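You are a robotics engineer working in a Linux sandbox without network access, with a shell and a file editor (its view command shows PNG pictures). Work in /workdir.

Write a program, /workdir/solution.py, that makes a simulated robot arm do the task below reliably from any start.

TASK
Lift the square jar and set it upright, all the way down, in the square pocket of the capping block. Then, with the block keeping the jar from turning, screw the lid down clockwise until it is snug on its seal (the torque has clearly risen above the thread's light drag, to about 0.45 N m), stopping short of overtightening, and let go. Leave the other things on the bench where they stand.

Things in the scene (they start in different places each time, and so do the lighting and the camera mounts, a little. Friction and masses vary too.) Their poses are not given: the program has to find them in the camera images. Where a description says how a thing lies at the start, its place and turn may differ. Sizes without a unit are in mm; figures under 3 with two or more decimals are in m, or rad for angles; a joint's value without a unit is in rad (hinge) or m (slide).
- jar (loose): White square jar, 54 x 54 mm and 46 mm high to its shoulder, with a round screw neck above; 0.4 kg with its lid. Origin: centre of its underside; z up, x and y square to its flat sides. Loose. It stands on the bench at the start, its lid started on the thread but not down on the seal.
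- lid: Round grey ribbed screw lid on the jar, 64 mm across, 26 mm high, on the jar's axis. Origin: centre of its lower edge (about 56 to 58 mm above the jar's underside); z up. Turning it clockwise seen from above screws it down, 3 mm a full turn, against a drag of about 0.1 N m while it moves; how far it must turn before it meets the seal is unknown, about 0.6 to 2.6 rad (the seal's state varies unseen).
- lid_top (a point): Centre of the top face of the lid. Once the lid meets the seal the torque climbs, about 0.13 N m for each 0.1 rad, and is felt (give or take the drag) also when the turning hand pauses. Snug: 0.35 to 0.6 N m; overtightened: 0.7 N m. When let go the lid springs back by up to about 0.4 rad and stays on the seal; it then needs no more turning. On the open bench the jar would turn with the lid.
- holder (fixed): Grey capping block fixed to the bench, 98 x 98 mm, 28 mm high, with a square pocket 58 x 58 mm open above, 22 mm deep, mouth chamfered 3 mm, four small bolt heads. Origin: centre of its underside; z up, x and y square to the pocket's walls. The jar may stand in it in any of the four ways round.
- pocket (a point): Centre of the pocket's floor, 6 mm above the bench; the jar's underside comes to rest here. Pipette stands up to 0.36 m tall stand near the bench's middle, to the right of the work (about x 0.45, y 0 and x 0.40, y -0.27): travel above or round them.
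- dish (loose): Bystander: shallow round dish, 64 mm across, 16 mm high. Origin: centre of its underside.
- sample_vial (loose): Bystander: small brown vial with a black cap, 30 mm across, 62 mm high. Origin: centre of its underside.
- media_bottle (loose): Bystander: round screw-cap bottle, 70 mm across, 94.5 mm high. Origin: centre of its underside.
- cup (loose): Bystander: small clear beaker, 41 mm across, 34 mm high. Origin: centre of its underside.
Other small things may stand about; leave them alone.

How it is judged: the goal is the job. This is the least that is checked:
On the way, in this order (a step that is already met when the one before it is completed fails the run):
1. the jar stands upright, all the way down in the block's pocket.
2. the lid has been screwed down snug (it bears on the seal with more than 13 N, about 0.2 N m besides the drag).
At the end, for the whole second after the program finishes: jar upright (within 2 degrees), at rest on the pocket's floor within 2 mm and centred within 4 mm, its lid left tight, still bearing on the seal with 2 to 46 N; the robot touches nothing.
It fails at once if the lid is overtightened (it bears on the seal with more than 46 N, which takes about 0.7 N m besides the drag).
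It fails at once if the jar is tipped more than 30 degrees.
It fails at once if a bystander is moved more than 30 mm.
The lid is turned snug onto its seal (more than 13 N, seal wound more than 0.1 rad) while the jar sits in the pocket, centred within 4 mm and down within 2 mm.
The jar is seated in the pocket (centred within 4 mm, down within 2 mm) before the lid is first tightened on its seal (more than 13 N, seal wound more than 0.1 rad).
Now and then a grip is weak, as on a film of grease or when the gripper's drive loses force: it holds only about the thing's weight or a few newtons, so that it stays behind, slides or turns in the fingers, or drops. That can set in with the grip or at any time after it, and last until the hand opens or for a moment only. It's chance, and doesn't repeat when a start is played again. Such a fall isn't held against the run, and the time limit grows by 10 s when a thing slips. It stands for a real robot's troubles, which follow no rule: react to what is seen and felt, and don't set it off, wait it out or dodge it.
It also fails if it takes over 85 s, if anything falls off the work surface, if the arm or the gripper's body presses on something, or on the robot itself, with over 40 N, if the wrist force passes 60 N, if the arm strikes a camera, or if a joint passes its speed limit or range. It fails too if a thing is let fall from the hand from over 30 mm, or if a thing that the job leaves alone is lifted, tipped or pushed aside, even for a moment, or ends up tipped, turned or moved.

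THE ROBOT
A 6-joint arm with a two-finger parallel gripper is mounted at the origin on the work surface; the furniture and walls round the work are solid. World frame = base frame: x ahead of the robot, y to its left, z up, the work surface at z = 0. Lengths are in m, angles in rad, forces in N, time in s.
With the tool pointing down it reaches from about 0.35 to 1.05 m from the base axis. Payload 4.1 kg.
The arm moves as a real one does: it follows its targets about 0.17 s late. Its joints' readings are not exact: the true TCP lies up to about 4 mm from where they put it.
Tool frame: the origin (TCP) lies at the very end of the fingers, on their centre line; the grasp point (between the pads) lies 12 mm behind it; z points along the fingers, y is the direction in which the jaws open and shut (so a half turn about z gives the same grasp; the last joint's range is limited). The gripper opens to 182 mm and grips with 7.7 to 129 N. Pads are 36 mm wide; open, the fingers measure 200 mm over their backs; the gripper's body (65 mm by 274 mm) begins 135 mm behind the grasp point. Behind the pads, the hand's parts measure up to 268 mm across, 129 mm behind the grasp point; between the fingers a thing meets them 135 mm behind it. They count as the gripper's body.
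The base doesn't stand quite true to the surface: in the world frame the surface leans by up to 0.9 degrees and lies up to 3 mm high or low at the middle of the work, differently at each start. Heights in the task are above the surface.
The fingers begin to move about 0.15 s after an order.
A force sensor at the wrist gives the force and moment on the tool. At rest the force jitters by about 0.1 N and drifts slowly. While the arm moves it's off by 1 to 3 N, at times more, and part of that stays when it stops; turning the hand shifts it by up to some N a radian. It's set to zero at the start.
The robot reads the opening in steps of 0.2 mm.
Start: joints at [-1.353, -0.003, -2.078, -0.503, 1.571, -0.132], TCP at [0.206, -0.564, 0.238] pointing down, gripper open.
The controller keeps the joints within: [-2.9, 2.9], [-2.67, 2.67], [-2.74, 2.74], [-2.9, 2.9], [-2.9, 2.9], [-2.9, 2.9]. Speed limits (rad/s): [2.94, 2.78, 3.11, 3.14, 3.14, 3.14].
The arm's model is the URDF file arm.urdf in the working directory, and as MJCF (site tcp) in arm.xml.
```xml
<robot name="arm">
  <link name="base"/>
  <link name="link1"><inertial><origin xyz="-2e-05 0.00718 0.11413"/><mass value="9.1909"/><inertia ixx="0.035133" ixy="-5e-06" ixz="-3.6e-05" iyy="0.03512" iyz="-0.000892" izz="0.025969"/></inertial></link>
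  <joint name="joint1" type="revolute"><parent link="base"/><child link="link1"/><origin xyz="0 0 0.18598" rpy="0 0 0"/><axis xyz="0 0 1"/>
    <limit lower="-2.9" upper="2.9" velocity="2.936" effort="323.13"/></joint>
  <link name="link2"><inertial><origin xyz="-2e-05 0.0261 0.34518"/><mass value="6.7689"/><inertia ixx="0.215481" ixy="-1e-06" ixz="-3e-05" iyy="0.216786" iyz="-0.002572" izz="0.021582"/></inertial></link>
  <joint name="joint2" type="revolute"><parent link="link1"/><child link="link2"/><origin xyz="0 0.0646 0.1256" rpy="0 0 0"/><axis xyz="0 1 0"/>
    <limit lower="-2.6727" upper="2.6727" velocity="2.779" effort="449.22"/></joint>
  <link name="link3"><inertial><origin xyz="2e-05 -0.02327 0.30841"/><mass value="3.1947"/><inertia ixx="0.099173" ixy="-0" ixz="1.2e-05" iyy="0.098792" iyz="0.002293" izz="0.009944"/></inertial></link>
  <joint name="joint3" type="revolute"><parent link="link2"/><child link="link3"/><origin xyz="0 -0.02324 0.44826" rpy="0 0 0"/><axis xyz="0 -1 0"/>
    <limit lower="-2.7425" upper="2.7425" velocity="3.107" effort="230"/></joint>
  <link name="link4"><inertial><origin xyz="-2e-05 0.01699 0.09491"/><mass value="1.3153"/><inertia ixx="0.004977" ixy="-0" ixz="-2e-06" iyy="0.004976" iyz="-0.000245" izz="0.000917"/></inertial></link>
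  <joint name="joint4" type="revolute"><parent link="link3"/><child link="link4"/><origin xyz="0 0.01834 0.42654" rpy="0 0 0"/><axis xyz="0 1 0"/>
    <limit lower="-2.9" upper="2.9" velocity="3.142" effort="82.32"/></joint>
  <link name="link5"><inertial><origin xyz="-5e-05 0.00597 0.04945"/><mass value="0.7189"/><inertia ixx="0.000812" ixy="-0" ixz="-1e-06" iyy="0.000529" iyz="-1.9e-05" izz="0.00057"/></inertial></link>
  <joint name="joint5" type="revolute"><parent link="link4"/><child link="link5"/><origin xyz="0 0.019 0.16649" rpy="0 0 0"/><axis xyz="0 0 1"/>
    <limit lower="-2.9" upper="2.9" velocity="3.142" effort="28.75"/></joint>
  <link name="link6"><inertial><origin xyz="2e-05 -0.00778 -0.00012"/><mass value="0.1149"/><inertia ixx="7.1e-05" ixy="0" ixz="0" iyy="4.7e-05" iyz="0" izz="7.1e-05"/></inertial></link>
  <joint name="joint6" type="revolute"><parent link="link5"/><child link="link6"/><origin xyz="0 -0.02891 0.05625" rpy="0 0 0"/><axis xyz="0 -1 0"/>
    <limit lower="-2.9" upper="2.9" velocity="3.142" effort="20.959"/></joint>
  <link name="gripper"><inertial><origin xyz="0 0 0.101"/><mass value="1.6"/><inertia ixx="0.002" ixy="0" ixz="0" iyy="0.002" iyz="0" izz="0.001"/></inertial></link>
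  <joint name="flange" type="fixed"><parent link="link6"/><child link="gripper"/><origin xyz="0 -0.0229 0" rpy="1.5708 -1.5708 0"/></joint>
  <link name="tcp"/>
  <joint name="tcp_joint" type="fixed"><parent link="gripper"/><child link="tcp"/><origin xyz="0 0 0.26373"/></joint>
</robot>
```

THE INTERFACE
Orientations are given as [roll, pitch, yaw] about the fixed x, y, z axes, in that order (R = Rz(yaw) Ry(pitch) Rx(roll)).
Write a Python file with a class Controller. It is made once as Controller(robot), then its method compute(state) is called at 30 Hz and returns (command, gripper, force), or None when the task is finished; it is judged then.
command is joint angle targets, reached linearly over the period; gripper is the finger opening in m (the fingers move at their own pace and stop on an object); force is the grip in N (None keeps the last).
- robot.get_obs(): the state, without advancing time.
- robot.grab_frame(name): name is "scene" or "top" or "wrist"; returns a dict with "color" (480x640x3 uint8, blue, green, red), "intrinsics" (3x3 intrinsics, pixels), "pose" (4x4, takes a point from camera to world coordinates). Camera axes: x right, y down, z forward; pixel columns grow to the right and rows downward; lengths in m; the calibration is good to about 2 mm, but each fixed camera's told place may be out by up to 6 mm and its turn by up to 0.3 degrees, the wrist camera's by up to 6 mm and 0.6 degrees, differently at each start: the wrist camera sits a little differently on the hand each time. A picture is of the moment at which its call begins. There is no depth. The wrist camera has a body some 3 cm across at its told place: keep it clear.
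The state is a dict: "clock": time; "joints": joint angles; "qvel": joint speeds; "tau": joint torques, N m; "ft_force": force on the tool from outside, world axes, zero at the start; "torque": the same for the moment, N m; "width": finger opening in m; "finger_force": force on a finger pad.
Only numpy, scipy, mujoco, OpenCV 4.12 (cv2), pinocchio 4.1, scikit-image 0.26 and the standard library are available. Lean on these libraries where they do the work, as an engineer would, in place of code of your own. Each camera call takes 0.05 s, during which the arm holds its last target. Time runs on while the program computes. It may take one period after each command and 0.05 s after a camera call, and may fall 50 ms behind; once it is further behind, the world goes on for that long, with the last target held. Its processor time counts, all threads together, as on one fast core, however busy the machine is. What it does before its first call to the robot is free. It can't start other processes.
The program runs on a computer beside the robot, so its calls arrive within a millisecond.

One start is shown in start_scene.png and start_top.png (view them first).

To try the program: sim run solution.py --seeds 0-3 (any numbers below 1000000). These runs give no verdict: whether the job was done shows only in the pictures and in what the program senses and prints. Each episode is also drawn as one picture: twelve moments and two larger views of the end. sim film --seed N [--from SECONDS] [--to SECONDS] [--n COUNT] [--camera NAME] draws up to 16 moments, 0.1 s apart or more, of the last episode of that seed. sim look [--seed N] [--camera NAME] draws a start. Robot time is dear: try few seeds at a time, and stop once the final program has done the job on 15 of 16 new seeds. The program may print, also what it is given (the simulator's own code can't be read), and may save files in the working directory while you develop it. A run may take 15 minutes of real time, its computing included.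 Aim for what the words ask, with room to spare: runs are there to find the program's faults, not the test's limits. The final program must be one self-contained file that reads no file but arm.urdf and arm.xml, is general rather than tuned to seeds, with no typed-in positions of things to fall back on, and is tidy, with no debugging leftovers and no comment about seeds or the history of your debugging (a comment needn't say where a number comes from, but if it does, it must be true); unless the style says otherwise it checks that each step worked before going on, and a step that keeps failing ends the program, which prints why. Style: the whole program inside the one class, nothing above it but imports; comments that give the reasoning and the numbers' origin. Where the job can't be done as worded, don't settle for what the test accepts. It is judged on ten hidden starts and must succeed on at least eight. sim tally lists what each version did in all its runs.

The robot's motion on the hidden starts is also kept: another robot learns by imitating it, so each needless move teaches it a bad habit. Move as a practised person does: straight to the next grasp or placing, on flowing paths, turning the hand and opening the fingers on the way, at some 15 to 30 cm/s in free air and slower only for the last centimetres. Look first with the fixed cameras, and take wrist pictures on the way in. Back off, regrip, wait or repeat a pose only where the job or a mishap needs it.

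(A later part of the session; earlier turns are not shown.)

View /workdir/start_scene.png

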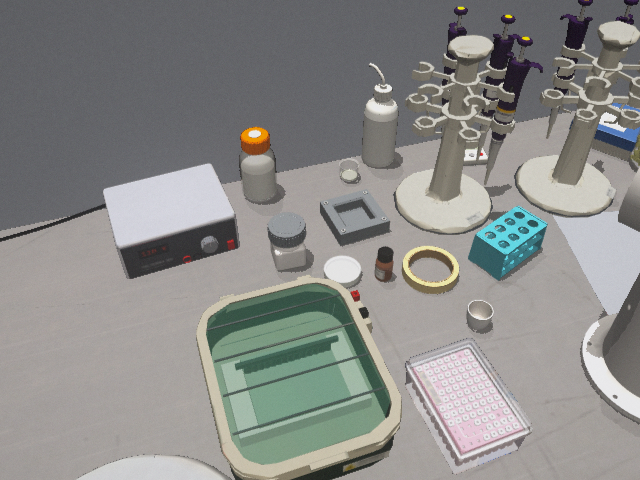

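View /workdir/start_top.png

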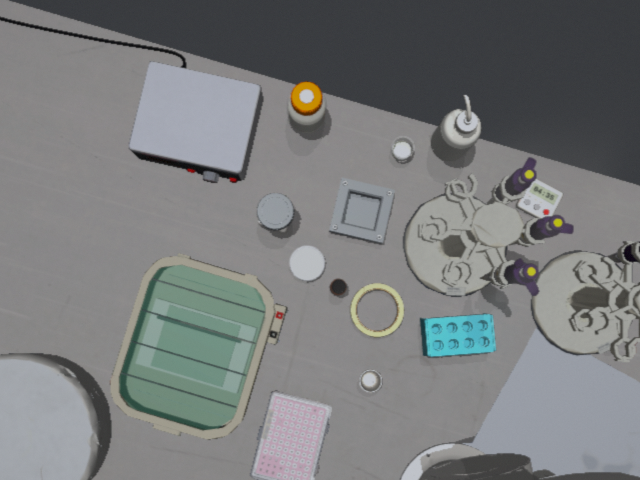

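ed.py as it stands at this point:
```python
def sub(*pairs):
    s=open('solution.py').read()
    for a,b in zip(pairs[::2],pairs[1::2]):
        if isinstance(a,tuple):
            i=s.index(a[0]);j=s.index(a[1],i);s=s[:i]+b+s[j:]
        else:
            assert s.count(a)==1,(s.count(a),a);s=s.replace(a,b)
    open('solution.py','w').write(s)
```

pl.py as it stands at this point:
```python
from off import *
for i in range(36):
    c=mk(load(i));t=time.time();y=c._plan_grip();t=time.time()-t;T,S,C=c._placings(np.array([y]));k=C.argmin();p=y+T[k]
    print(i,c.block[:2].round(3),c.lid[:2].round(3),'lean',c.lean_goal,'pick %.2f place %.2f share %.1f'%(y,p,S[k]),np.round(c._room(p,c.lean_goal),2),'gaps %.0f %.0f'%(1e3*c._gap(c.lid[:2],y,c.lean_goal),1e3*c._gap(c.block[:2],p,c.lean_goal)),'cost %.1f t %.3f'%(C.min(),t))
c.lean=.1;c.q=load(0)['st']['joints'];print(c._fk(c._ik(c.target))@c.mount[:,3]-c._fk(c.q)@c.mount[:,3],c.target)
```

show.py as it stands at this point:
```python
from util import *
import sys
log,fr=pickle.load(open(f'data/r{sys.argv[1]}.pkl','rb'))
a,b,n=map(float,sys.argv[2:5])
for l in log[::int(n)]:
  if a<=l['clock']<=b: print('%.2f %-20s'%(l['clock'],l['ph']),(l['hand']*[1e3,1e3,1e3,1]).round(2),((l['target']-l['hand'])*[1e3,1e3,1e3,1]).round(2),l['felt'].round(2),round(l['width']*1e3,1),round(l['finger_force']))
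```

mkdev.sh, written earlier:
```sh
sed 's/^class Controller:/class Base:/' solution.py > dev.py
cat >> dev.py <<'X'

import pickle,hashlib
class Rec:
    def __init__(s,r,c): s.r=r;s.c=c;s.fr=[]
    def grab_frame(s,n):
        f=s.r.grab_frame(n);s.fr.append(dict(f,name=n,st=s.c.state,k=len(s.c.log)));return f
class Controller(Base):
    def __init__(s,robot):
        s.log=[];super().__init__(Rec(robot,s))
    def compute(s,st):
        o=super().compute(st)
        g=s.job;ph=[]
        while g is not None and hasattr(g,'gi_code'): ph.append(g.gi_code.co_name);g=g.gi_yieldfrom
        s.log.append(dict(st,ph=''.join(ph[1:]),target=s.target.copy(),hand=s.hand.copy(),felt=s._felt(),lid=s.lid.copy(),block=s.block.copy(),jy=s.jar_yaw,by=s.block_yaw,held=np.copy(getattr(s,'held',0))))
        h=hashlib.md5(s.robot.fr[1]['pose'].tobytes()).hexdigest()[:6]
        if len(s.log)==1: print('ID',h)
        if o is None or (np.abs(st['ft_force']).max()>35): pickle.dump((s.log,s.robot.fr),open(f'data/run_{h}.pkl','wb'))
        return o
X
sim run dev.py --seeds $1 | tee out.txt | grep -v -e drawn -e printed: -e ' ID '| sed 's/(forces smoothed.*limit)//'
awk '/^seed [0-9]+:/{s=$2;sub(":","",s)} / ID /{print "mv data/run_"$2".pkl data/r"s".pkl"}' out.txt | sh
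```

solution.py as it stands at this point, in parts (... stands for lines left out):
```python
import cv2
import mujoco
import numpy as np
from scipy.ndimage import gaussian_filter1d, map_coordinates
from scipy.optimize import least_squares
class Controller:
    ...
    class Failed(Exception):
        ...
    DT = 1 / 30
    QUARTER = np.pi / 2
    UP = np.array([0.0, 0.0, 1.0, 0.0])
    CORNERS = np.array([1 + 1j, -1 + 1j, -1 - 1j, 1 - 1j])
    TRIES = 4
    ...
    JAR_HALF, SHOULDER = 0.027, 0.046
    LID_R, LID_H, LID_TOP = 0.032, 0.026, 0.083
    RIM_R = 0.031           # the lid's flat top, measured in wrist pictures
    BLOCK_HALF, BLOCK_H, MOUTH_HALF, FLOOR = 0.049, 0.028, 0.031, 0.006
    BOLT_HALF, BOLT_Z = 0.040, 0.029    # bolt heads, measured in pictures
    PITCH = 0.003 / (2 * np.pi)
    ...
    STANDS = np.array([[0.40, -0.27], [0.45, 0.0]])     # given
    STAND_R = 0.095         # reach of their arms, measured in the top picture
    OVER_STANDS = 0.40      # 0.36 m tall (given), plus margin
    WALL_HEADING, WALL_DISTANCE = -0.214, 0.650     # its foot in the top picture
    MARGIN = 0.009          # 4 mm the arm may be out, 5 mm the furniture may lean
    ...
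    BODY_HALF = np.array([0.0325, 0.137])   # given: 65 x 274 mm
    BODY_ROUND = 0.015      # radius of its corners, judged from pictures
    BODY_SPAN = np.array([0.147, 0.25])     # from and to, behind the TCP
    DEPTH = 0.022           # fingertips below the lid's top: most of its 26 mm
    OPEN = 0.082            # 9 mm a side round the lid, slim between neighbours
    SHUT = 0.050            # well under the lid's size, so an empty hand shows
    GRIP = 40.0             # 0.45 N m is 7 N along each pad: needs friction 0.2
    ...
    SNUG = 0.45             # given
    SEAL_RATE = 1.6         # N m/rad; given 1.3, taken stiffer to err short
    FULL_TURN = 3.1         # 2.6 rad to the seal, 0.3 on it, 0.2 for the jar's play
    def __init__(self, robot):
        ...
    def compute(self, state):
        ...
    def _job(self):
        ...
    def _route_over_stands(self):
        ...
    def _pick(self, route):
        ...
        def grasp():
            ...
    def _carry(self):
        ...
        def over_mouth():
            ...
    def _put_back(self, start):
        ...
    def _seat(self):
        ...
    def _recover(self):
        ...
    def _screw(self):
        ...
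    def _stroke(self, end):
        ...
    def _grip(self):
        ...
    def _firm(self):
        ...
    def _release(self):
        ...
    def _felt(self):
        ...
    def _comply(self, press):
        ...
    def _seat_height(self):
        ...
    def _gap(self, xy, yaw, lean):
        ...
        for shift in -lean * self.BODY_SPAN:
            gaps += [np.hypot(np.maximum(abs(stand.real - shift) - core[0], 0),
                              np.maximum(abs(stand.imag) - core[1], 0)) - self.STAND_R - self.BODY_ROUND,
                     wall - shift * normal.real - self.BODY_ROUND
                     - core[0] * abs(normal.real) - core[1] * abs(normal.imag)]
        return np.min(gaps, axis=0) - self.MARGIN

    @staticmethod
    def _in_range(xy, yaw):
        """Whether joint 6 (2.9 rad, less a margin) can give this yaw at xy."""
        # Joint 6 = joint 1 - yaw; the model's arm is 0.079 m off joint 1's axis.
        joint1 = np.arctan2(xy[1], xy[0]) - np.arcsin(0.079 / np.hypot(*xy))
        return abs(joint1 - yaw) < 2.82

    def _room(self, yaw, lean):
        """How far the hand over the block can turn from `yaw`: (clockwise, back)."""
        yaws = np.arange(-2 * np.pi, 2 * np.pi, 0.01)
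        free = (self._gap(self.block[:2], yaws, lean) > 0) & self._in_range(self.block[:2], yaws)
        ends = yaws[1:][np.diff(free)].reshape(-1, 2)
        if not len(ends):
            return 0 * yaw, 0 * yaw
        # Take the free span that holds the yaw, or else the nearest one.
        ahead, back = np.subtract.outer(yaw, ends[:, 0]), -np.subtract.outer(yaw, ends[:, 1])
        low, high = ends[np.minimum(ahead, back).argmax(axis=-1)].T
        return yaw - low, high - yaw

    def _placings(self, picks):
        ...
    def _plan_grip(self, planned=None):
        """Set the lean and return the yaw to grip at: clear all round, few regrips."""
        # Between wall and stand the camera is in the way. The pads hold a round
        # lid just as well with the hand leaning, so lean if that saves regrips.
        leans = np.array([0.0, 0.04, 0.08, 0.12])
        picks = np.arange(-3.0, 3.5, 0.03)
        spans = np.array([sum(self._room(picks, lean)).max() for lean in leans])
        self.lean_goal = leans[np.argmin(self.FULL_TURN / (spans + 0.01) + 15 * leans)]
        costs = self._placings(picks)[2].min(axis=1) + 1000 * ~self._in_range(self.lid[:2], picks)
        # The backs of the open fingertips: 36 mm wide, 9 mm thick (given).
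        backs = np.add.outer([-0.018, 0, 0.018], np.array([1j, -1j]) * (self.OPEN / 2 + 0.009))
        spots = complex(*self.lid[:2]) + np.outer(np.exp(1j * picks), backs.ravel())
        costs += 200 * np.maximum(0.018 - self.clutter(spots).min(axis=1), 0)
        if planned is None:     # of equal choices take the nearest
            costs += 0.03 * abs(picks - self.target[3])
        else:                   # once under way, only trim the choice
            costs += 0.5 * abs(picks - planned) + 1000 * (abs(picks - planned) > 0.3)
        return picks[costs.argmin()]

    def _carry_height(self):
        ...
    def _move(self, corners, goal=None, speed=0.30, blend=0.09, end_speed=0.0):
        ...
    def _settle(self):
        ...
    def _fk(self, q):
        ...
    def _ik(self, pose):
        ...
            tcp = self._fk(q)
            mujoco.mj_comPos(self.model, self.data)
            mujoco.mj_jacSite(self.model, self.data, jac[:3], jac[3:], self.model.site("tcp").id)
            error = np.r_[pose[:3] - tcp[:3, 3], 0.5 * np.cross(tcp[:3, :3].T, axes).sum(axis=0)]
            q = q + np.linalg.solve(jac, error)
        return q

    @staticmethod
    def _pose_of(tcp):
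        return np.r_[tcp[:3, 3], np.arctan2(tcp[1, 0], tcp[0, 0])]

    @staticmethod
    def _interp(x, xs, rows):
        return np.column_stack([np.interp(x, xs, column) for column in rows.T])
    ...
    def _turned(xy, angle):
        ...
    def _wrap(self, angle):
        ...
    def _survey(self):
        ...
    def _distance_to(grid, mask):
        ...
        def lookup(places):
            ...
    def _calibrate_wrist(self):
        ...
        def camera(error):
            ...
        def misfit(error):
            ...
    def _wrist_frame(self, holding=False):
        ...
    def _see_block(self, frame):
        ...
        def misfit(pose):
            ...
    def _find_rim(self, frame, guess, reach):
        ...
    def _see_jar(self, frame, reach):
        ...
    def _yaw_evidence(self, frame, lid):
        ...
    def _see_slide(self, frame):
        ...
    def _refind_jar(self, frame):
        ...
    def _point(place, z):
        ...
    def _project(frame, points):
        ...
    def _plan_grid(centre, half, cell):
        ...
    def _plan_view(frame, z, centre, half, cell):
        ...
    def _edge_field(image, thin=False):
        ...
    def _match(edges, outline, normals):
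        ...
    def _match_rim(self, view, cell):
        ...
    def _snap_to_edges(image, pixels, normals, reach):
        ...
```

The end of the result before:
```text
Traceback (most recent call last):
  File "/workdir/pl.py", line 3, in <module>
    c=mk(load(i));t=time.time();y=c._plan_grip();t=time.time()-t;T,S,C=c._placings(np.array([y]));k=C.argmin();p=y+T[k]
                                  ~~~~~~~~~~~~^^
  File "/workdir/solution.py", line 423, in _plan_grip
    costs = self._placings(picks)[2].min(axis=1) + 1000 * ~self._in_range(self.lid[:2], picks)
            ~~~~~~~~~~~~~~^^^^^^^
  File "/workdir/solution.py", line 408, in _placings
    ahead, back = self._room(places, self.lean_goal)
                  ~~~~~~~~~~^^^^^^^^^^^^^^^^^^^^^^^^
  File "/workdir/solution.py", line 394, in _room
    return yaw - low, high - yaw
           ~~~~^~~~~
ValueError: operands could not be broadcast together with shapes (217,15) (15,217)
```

```bash
cd /workdir; python3 - <<'E'
from ed import sub
sub('''        low, high = ends[np.minimum(ahead, back).argmax(axis=-1)].T
        return yaw - low, high - yaw''','''        span = ends[np.minimum(ahead, back).argmax(axis=-1)]
        return yaw - span[..., 0], span[..., 1] - yaw''')
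E
python3 pl.py
```

```text
0 [0.6   0.194] [0.468 0.417] lean 0.04 pick -0.87 place 0.33 share 0.5 [1.17 0.08] gaps 174 7 cost 1.7 t 0.005
1 [0.46  0.282] [0.538 0.157] lean 0.0 pick 0.42 place 1.41 share 0.5 [3.83 1.81] gaps 8 114 cost 0.1 t 0.006
2 [0.504 0.172] [0.545 0.302] lean 0.0 pick 2.46 place 1.94 share 0.5 [1.38 0.05] gaps 80 5 cost 1.3 t 0.005
3 [0.5   0.298] [0.564 0.177] lean 0.0 pick 0.15 place 1.08 share 0.5 [3.49 2.15] gaps 8 79 cost 0.1 t 0.004
4 [0.486 0.158] [0.512 0.32 ] lean 0.0 pick 1.47 place 1.85 share 0.5 [1.07 0.06] gaps 70 5 cost 1.9 t 0.006
5 [0.454 0.336] [0.624 0.171] lean 0.0 pick 2.79 place 2.20 share 0.5 [4.52 1.12] gaps 13 145 cost 0.1 t 0.005
6 [0.48  0.196] [0.483 0.401] lean 0.0 pick 3.21 place 2.20 share 0.5 [1.6  0.06] gaps 160 6 cost 1.1 t 0.009
7 [0.468 0.344] [0.502 0.217] lean 0.0 pick 1.29 place 0.80 share 0.5 [3.11 2.53] gaps 59 129 cost 0.1 t 0.006
8 [0.518 0.218] [0.463 0.353] lean 0.0 pick 1.83 place 2.30 share 0.5 [2.12 0.07] gaps 132 5 cost 0.5 t 0.007
9 [0.464 0.276] [0.556 0.171] lean 0.0 pick 0.75 place 0.70 share 0.5 [3.12 2.52] gaps 9 70 cost 0.0 t 0.010
10 [0.6   0.188] [0.458 0.272] lean 0.04 pick 0.69 place 0.32 share 0.5 [0.61 0.08] gaps 54 7 cost 3.7 t 0.015
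11 [0.534 0.158] [0.44  0.277] lean 0.0 pick 1.56 place 1.72 share 0.5 [1.33 0.07] gaps 132 8 cost 1.3 t 0.007
12 [0.45  0.296] [0.547 0.226] lean 0.0 pick 1.02 place 0.74 share 0.5 [3.12 2.52] gaps 19 87 cost 0.0 t 0.012
13 [0.47  0.352] [0.497 0.214] lean 0.0 pick 0.51 place 0.81 share 0.5 [3.11 2.53] gaps 16 128 cost 0.0 t 0.008
14 [0.48  0.342] [0.538 0.176] lean 0.0 pick 1.41 place 0.78 share 0.5 [3.11 2.53] gaps 15 118 cost 0.1 t 0.006
15 [0.54 0.2 ] [0.585 0.31 ] lean 0.0 pick 2.28 place 2.07 share 0.5 [1.91 0.08] gaps 32 7 cost 0.6 t 0.008
16 [0.522 0.29 ] [0.477 0.167] lean 0.0 pick 1.02 place 0.67 share 0.5 [3.11 2.53] gaps 20 72 cost 0.1 t 0.010
17 [0.59 0.17] [0.456 0.372] lean 0.0 pick -0.48 place 0.36 share 0.5 [0.48 0.06] gaps 139 5 cost 5.0 t 0.004
18 [0.454 0.344] [0.534 0.224] lean 0.0 pick 1.32 place 0.80 share 0.5 [3.1  2.54] gaps 29 140 cost 0.1 t 0.004
19 [0.474 0.346] [0.568 0.249] lean 0.0 pick 0.12 place 0.80 share 0.5 [3.12 2.52] gaps 45 123 cost 0.1 t 0.005
20 [0.47  0.318] [0.546 0.202] lean 0.0 pick 0.87 place 0.75 share 0.5 [3.11 2.53] gaps 20 116 cost 0.0 t 0.004
21 [0.494 0.192] [0.529 0.302] lean 0.0 pick 2.07 place 2.10 share 0.5 [1.58 0.06] gaps 69 7 cost 0.9 t 0.004
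22 [0.45  0.286] [0.532 0.185] lean 0.0 pick 0.36 place 1.13 share 0.5 [3.52 2.12] gaps 8 122 cost 0.1 t 0.004
23 [0.506 0.166] [0.563 0.282] lean 0.0 pick 0.96 place 1.85 share 0.5 [1.27 0.08] gaps 16 8 cost 1.5 t 0.005
24 [0.514 0.306] [0.435 0.19 ] lean 0.0 pick 0.93 place 1.17 share 0.5 [3.59 2.05] gaps 7 66 cost 0.0 t 0.004
25 [0.506 0.156] [0.516 0.286] lean 0.0 pick 2.01 place 1.75 share 0.5 [1.12 0.09] gaps 75 7 cost 1.7 t 0.004
26 [0.502 0.18 ] [0.465 0.359] lean 0.0 pick 1.53 place 2.00 share 0.5 [1.46 0.05] gaps 125 5 cost 1.2 t 0.004
27 [0.49  0.412] [0.455 0.208] lean 0.0 pick 1.74 place 2.09 share 0.5 [4.33 1.31] gaps 67 132 cost 0.1 t 0.004
28 [0.606 0.166] [0.446 0.374] lean 0.04 pick 0.24 place 0.22 share 0.5 [0.37 0.07] gaps 130 6 cost 6.2 t 0.004
29 [0.486 0.156] [0.492 0.297] lean 0.0 pick 1.98 place 1.82 share 0.5 [1.03 0.07] gaps 99 6 cost 1.9 t 0.005
30 [0.482 0.194] [0.47  0.348] lean 0.0 pick 1.71 place 2.18 share 0.5 [1.58 0.05] gaps 120 5 cost 1.0 t 0.004
31 [0.528 0.276] [0.639 0.192] lean 0.0 pick 2.76 place 2.79 share 0.5 [5.26 0.38] gaps 5 45 cost 0.0 t 0.004
32 [0.45  0.318] [0.549 0.236] lean 0.0 pick 1.35 place 1.11 share 0.5 [3.45 2.19] gaps 17 131 cost 0.0 t 0.005
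33 [0.54  0.304] [0.631 0.167] lean 0.0 pick 2.76 place 2.90 share 0.5 [5.33 0.31] gaps 8 76 cost 0.0 t 0.004
34 [0.59  0.156] [0.467 0.359] lean 0.04 pick -0.54 place 0.37 share 0.5 [0.35 0.07] gaps 132 6 cost 6.7 t 0.004
35 [0.474 0.32 ] [0.45  0.178] lean 0.0 pick 1.05 place 0.75 share 0.5 [3.12 2.52] gaps 17 120 cost 0.0 t 0.004
[-0.0248  0.0003  0.0018  0.    ] [ 0.2055 -0.5632  0.2378 -1.221 ]
```

```bash
cd /workdir; python3 - <<'E'
from ed import sub
sub(("    @staticmethod\n    def _pose_of","    @staticmethod\n    def _interp"),'''    def _pose_of(self, tcp):
        """The hand pose for a TCP frame, its yaw within half a turn of the target's."""
        near = 0.0 if self.target is None else self.target[3]
        return np.r_[tcp[:3, 3], near + np.angle(complex(*tcp[:2, 0]) * np.exp(-1j * near))]

''',
'''        if planned is None:     # of equal choices take the nearest
            costs += 0.03 * abs(picks - self.target[3])
        else:                   # once under way, only trim the choice
''','''        if planned is None:
            # Allow for the fixed cameras' 10 mm; of equal choices take the nearest.
            costs += 50 * np.maximum(0.015 - self._gap(self.lid[:2], picks, self.lean_goal), 0)
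            costs += 0.03 * abs(picks - self.target[3])
        else:   # once under way, only trim the choice
''')
E
bash mkdev.sh 0-3; python3 show.py 1 4.5 14 3
```

```text
seed 0: stopped at 22.02 s: the arm or the gripper's body pressed on something with over 40 N (gripper body/arm wrist3 on wall_y1_c0) (22.02 s, 0.17 s of it while the program computed)
  peaks : {'wrist_N': 55.3, 'joint_speed': 0.42}
    Mishap: the jar caught on the pocket's mouth
    Mishap: the jar did not come to rest on the pocket's floor
seed 1: ran (15.37 s, 0.13 s of it while the program computed)
  peaks : {'wrist_N': 28.94, 'joint_speed': 0.35}
    Mishap: the jar caught on the pocket's mouth
    Jar seated, +3.6 mm from the expected height
    Lid snug at 0.46 N m after 2.66 rad
seed 2: ran (17.68 s, 0.15 s of it while the program computed)
  peaks : {'wrist_N': 32.28, 'joint_speed': 0.62}
    Mishap: the jar caught on the pocket's mouth
    Jar seated, -2.5 mm from the expected height
    Lid snug at 0.45 N m after 2.00 rad
seed 3: ran (68.37 s, 0.97 s of it while the program computed)
  peaks : {'wrist_N': 45.2, 'joint_speed': 0.29}
    Mishap: the jar caught on the pocket's mouth
    Mishap: the jar did not come to rest on the pocket's floor
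    Mishap: the jar caught on the pocket's mouth
    Mishap: the jar did not come to rest on the pocket's floor
    Mishap: the jar caught on the pocket's mouth
    Mishap: the jar did not come to rest on the pocket's floor
    Mishap: the jar caught on the pocket's mouth
    Mishap: the jar did not come to rest on the pocket's floor
    Giving up: the jar is not in the pocket after 4 tries
4 run
4.63 _pick                [545.19 150.44 129.18   0.4 ] [ -2.48   1.59 -27.44  -0.01] [ 1.18  2.67 -0.89  0.04] 82.1 0
4.73 _pick                [546.13 150.57 118.12   0.4 ] [ -3.08   1.46 -26.44  -0.01] [ 0.57  2.32 -0.64  0.05] 82.1 0
4.83 _pick                [547.31 150.72 108.08   0.4 ] [ -4.     1.31 -24.23  -0.  ] [0.56 2.62 0.49 0.04] 82.1 0
4.93 _pick                [547.54 150.75  98.1    0.39] [ -4.09   1.28 -20.43  -0.  ] [ 0.32  2.67 -0.04  0.05] 82.1 0
5.03 _pick                [546.86 150.66  88.51   0.39] [ -3.32   1.37 -15.66  -0.  ] [0.26 2.18 0.44 0.05] 82.1 0
5.13 _pick                [545.19 151.2   79.94   0.39] [ -1.61   0.83 -10.91  -0.  ] [ 0.44  2.59 -0.19  0.05] 82.1 0
5.23 _pick                [544.2  151.82  73.74   0.39] [-0.6   0.21 -6.64 -0.  ] [ 0.31  2.93 -0.19  0.04] 82.1 0
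5.33 _pick                [543.76 152.07  69.65   0.39] [-0.14 -0.03 -4.15 -0.  ] [ 0.24  2.65 -0.29  0.05] 82.1 0
5.43 _pick_grip           [543.73 152.13  67.37   0.39] [-0.12 -0.1  -1.87 -0.  ] [ 0.06 -0.05  0.03 -0.  ] 82.1 0
5.53 _pick_grip           [543.68 152.13  66.14   0.39] [-0.06 -0.1  -0.63 -0.  ] [-0.03  0.02  0.05  0.01] 81.0 0
5.63 _pick_grip           [543.72 152.2   65.86   0.39] [-0.11 -0.17 -0.36 -0.  ] [-0.5   2.28  0.88 -0.01] 63.5 44
5.78 _carry               [543.77 152.14  65.86   0.39] [-0.16 -0.11  1.74 -0.  ] [-0.88  0.06  0.83  0.  ] 63.3 40
5.88 _carry               [543.77 152.14  65.86   0.39] [-0.15 -0.11  9.27 -0.  ] [-1.01  0.04  1.4  -0.  ] 63.3 40
5.98 _carry               [542.51 151.97  66.19   0.39] [ 1.1   0.08 23.87 -0.  ] [-0.09  0.05 -3.06 -0.  ] 63.3 40
6.08 _carry               [537.55 151.3   71.     0.39] [ 3.74  4.65 34.18  0.03] [ 0.46 -0.01 -5.92 -0.  ] 63.3 40
6.23 _carry               [535.39 153.52  91.67   0.41] [-0.66 13.43 21.08  0.1 ] [-0.63  0.11 -5.3  -0.  ] 63.3 40
6.33 _carry               [534.99 158.67 103.05   0.45] [-7.97 21.22 10.82  0.17] [ 0.61 -0.68 -3.15 -0.02] 63.3 40
6.43 _carry               [531.13 168.07 108.96   0.53] [-11.85  24.81   4.91   0.19] [ 0.13 -0.15 -3.89 -0.  ] 63.3 40
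6.53 _carry               [527.49 180.71 113.2    0.62] [-15.94  25.14   0.67   0.2 ] [-0.1  -0.23 -4.46 -0.  ] 63.3 40
6.63 _carry               [521.79 194.   114.99   0.73] [-17.97  24.83  -1.13   0.21] [ 0.14  0.45 -3.71 -0.01] 63.3 40
6.73 _carry               [513.57 206.93 114.6    0.83] [-17.48  24.87  -0.73   0.21] [-1.19 -0.74 -3.67  0.01] 63.3 40
6.83 _carry               [505.41 219.86 114.26   0.94] [-16.41  23.83  -0.39   0.2 ] [-1.12  0.73 -5.26 -0.  ] 63.3 40
6.98 _carry               [494.53 237.7  114.13   1.07] [-11.6   15.73  -0.49   0.13] [-1.61  1.57 -4.34  0.  ] 63.3 40
7.08 _carry               [489.46 245.9  114.02   1.14] [-11.88  15.59  -1.2    0.13] [-0.96  0.65 -4.4  -0.01] 63.3 40
7.18 _carry               [483.81 254.07 113.35   1.21] [-10.35  13.68  -1.77   0.11] [-1.58  1.58 -4.19  0.01] 63.3 40
7.28 _carry               [477.94 261.42 112.06   1.26] [-7.53 11.02 -2.2   0.09] [-1.41  0.66 -4.68 -0.  ] 63.3 40
7.43 _carry               [471.99 270.   111.2    1.33] [-3.64  5.58 -4.29  0.05] [-1.96  0.77 -4.23 -0.  ] 63.3 40
7.53 _carry               [470.74 273.63 111.27   1.35] [-3.19  2.8  -9.11  0.03] [-1.65  0.8  -3.65  0.01] 63.3 40
7.63 _carry               [469.59 275.79 108.34   1.37] [ -2.33   0.72 -10.19   0.01] [-1.64  0.89 -3.66  0.  ] 63.3 40
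7.73 _carry               [468.04 276.32 102.78   1.38] [-1.12  0.27 -7.91  0.01] [-1.68  0.48 -3.88  0.01] 63.3 40
7.83 _seat                [466.98 276.24  97.75   1.38] [-0.08  0.35 -4.87  0.  ] [-1.9   0.66 -4.05 -0.  ] 63.3 40
7.93 _seat                [466.63 276.27  94.43   1.38] [ 0.26  0.32 -3.55  0.  ] [-1.93  0.51 -3.99 -0.01] 63.3 40
8.03 _seat                [467.97 277.03  93.59   1.38] [-1.14 -0.43 -3.41  0.  ] [-3.78  1.97  7.46 -0.04] 63.3 40
8.13 _seat                [469.04 277.67  93.12   1.38] [-2.37 -1.01 -1.94  0.  ] [-6.    3.43 15.66 -0.07] 63.3 40
8.23 _seat                [469.22 277.88  93.02   1.38] [-2.72 -1.14 -0.84  0.  ] [-6.89  3.51 18.76 -0.04] 63.3 40
8.33 _seat                [469.17 277.94  93.01   1.38] [-2.78 -1.05  0.16  0.  ] [-6.26  2.72 17.32 -0.05] 63.3 40
8.43 _seat                [469.12 278.01  93.     1.38] [-2.92 -0.92  1.17  0.01] [-5.45  2.2  16.03 -0.04] 63.3 40
8.53 _seat                [469.08 278.04  93.1    1.39] [-3.16 -0.8   2.07  0.01] [-4.14  0.97 12.37 -0.07] 63.3 40
8.63 _seat                [468.56 277.85  93.4    1.39] [-2.9  -0.58  2.02  0.01] [-0.67 -0.42  5.06  0.  ] 63.3 40
8.73 _seat                [467.41 277.61  93.7    1.39] [-2.03 -0.48  1.03  0.01] [-0.44  0.14  2.29  0.02] 63.3 40
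8.83 _seat                [466.17 277.37  93.82   1.4 ] [-0.88 -0.32 -0.88  0.01] [-1.2   0.08 -3.59 -0.01] 63.3 40
8.93 _seat                [465.46 277.13  93.48   1.4 ] [-0.17 -0.08 -2.55  0.  ] [ 0.37  1.32 -3.79  0.06] 63.3 40
9.03 _seat                [464.89 276.89  93.05   1.4 ] [ 0.43  0.17 -4.12  0.  ] [ 2.82  2.09 -3.67  0.11] 63.3 40
9.13 _seat                [465.3  277.08  92.64   1.4 ] [ 0.05  0.   -5.71  0.  ] [ 1.11  1.67 -3.97  0.06] 63.3 40
9.23 _seat                [465.31 277.07  90.25   1.4 ] [ 0.04  0.01 -5.32  0.  ] [ 0.89  1.54 -3.38  0.06] 63.3 40
9.33 _seat                [465.28 277.06  87.43   1.4 ] [ 0.07  0.04 -5.16 -0.  ] [ 1.33  2.   -3.66  0.08] 63.3 40
9.43 _seat                [465.36 277.09  84.91   1.4 ] [-0.01  0.02 -6.65 -0.  ] [ 1.3   1.77 -3.59  0.08] 63.3 40
9.53 _seat                [465.44 277.12  81.8    1.4 ] [-0.09 -0.   -7.53 -0.  ] [ 0.81  1.67 -3.53  0.06] 63.3 40
9.63 _seat                [465.38 277.1   77.82   1.4 ] [-0.03  0.03 -6.19 -0.  ] [ 1.2   1.88 -3.29  0.08] 63.3 40
9.73 _seat                [465.29 277.05  73.97   1.4 ] [ 0.08  0.09 -3.68 -0.  ] [ 2.39  1.96 -3.37  0.1 ] 63.3 40
9.83 _seat                [466.37 277.52  72.45   1.4 ] [-1.02 -0.37 -2.37 -0.  ] [-3.55 -0.57 14.45  0.07] 63.3 40
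9.93 _screw_stroke        [467.4  277.95  72.42   1.4 ] [-2.36 -0.82 -1.28 -0.03] [-7.76 -1.86 27.93 -0.  ] 63.3 40
10.03 _screw_stroke        [467.51 277.99  72.44   1.4 ] [-2.74 -0.86 -0.38 -0.11] [-7.27 -1.76 27.    0.07] 63.3 40
10.13 _screw_stroke        [467.54 278.    72.46   1.35] [-2.91 -0.84  0.4  -0.17] [-2.12 -0.05 23.41  0.13] 63.3 40
10.23 _screw_stroke        [467.55 277.98  72.45   1.27] [-2.94 -0.79  1.12 -0.2 ] [-0.75  0.38 22.4   0.16] 63.3 40
10.33 _screw_stroke        [467.49 277.89  72.55   1.17] [-2.9  -0.69  1.57 -0.19] [ 0.32 -2.18 14.14  0.19] 63.3 40
10.43 _screw_stroke        [467.16 277.74  72.68   1.07] [-2.58 -0.54  1.51 -0.2 ] [ 2.93 -1.6   4.42  0.18] 63.3 40
10.53 _screw_stroke        [466.89 277.62  72.8    0.97] [-2.23 -0.39  1.34 -0.19] [ 4.27 -1.09  0.47  0.19] 63.3 40
10.63 _screw_stroke        [466.81 277.57  72.8    0.87] [-2.03 -0.31  1.24 -0.2 ] [ 5.04 -1.28 -0.72  0.18] 63.3 40
10.73 _screw_stroke        [466.79 277.54  72.78   0.77] [-1.88 -0.26  1.18 -0.2 ] [ 4.81 -1.97 -0.26  0.18] 63.3 40
10.83 _screw_stroke        [466.77 277.52  72.76   0.66] [-1.75 -0.22  1.11 -0.2 ] [ 4.48 -1.94 -0.81  0.18] 63.3 40
10.93 _screw_stroke        [466.76 277.51  72.75   0.56] [-1.62 -0.22  1.02 -0.2 ] [ 4.68 -2.83 -0.91  0.19] 63.3 40
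11.03 _screw_stroke        [466.74 277.5   72.74   0.46] [-1.48 -0.24  0.92 -0.2 ] [ 4.55 -3.58 -1.28  0.18] 63.3 40
11.13 _screw_stroke        [466.73 277.49  72.73   0.36] [-1.36 -0.29  0.79 -0.19] [ 4.06 -3.74 -2.09  0.19] 63.3 40
11.23 _screw_stroke        [466.72 277.48  72.71   0.26] [-1.24 -0.35  0.64 -0.2 ] [ 3.92 -4.12 -2.37  0.17] 63.3 40
11.33 _screw_stroke        [466.71 277.48  72.7    0.16] [-1.13 -0.42  0.47 -0.2 ] [ 3.66 -4.1  -2.9   0.18] 63.3 40
11.43 _screw_stroke        [466.69 277.48  72.69   0.06] [-1.02 -0.5   0.28 -0.2 ] [ 3.33 -4.99 -3.6   0.17] 63.3 40
11.53 _screw_stroke        [466.68 277.47  72.68  -0.05] [-0.93 -0.62  0.07 -0.2 ] [ 2.87 -5.47 -3.99  0.18] 63.3 40
11.63 _screw_stroke        [466.66 277.47  72.66  -0.15] [-0.86 -0.75 -0.15 -0.2 ] [ 1.72 -5.45 -4.3   0.17] 63.3 40
11.73 _screw_stroke        [466.64 277.47  72.65  -0.25] [-0.82 -0.89 -0.4  -0.21] [ 1.36 -5.9  -4.82  0.16] 63.3 40
11.83 _screw_stroke        [466.63 277.47  72.64  -0.36] [-0.79 -1.03 -0.64 -0.21] [ 1.12 -5.69 -4.45  0.16] 63.3 40
11.93 _screw_stroke        [466.46 277.39  72.53  -0.46] [-0.58 -1.09 -0.75 -0.21] [ 1.77 -5.56 -2.72  0.16] 63.3 40
12.03 _screw_stroke        [466.37 277.36  72.47  -0.57] [-0.37 -1.21 -0.79 -0.21] [ 4.5  -5.89 -0.26  0.16] 63.3 40
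12.13 _screw_stroke        [466.35 277.35  72.45  -0.67] [-0.21 -1.35 -0.89 -0.21] [ 3.75 -5.27 -1.98  0.15] 63.3 40
12.23 _screw_stroke        [466.34 277.34  72.32  -0.78] [-0.09 -1.47 -0.9  -0.22] [ 3.39 -5.1  -0.16  0.15] 63.3 40
12.33 _screw_stroke        [466.34 277.29  72.15  -0.89] [ 0.09 -1.59 -0.74 -0.2 ] [ 6.17 -6.39  5.22  0.17] 63.3 40
12.43 _screw_stroke        [466.31 277.26  72.07  -0.99] [ 0.34 -1.78 -0.59 -0.16] [ 6.59 -7.44  6.15  0.24] 63.3 40
12.53 _screw_stroke        [466.29 277.26  72.02  -1.08] [ 0.58 -2.01 -0.45 -0.12] [ 6.66 -7.27  6.17  0.31] 63.3 40
12.63 _screw_stroke        [466.27 277.25  72.    -1.14] [ 0.82 -2.23 -0.37 -0.09] [ 6.83 -7.15  5.02  0.35] 63.3 40
12.73 _screw_stroke        [466.26 277.25  71.99  -1.18] [ 1.05 -2.46 -0.33 -0.07] [ 6.55 -7.29  4.1   0.39] 63.3 40
12.83 _screw_stroke        [466.25 277.25  71.98  -1.22] [ 1.26 -2.69 -0.32 -0.04] [ 6.44 -7.24  2.76  0.43] 63.3 40
12.93 _screw_stroke        [466.24 277.25  71.97  -1.24] [ 1.48 -2.91 -0.32 -0.04] [ 6.76 -6.89  2.15  0.44] 63.3 40
13.03 _screw_stroke        [466.24 277.25  71.97  -1.25] [ 1.7  -3.13 -0.33 -0.04] [ 6.48 -7.05  2.03  0.44] 63.3 40
13.13 _release             [466.23 277.25  71.97  -1.26] [ 1.77 -3.2  -0.32 -0.03] [ 6.33 -6.91  1.7   0.46] 63.3 40
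13.23 _release             [466.23 277.26  71.97  -1.27] [ 1.77 -3.21 -0.32 -0.02] [ 6.22 -6.83  1.53  0.48] 63.3 40
13.33 _move                [465.97 277.34  71.7   -1.28] [ 2.03 -3.29  1.81 -0.01] [ 0.33 -1.38  0.14 -0.05] 74.8 0
13.43 _move                [465.93 277.34  71.6   -1.28] [ 2.07 -3.29  8.74 -0.01] [-0.23 -2.37  0.21 -0.05] 81.2 0
13.53 _move                [463.32 276.25  70.74  -1.28] [ 4.68 -2.21 23.06 -0.01] [ 0.09 -2.18 -0.05 -0.04] 81.9 0
13.63 _move                [459.86 273.92  75.38  -1.28] [ 8.14  0.13 33.81 -0.01] [-0.68 -2.62 -1.68 -0.04] 81.9 0
13.73 _move                [460.5  273.43  88.88  -1.28] [ 7.5   0.62 29.56 -0.01] [-0.39 -2.69 -1.35 -0.05] 82.1 0
13.83 _move                [462.66 274.18 103.99  -1.28] [ 5.34 -0.13 17.66 -0.01] [ 0.23 -2.85  0.17 -0.04] 82.1 0
13.93 _settle              [463.94 274.7  113.83  -1.28] [ 4.06 -0.65  7.82 -0.01] [-0.22 -2.4   0.78 -0.04] 82.1 0
```

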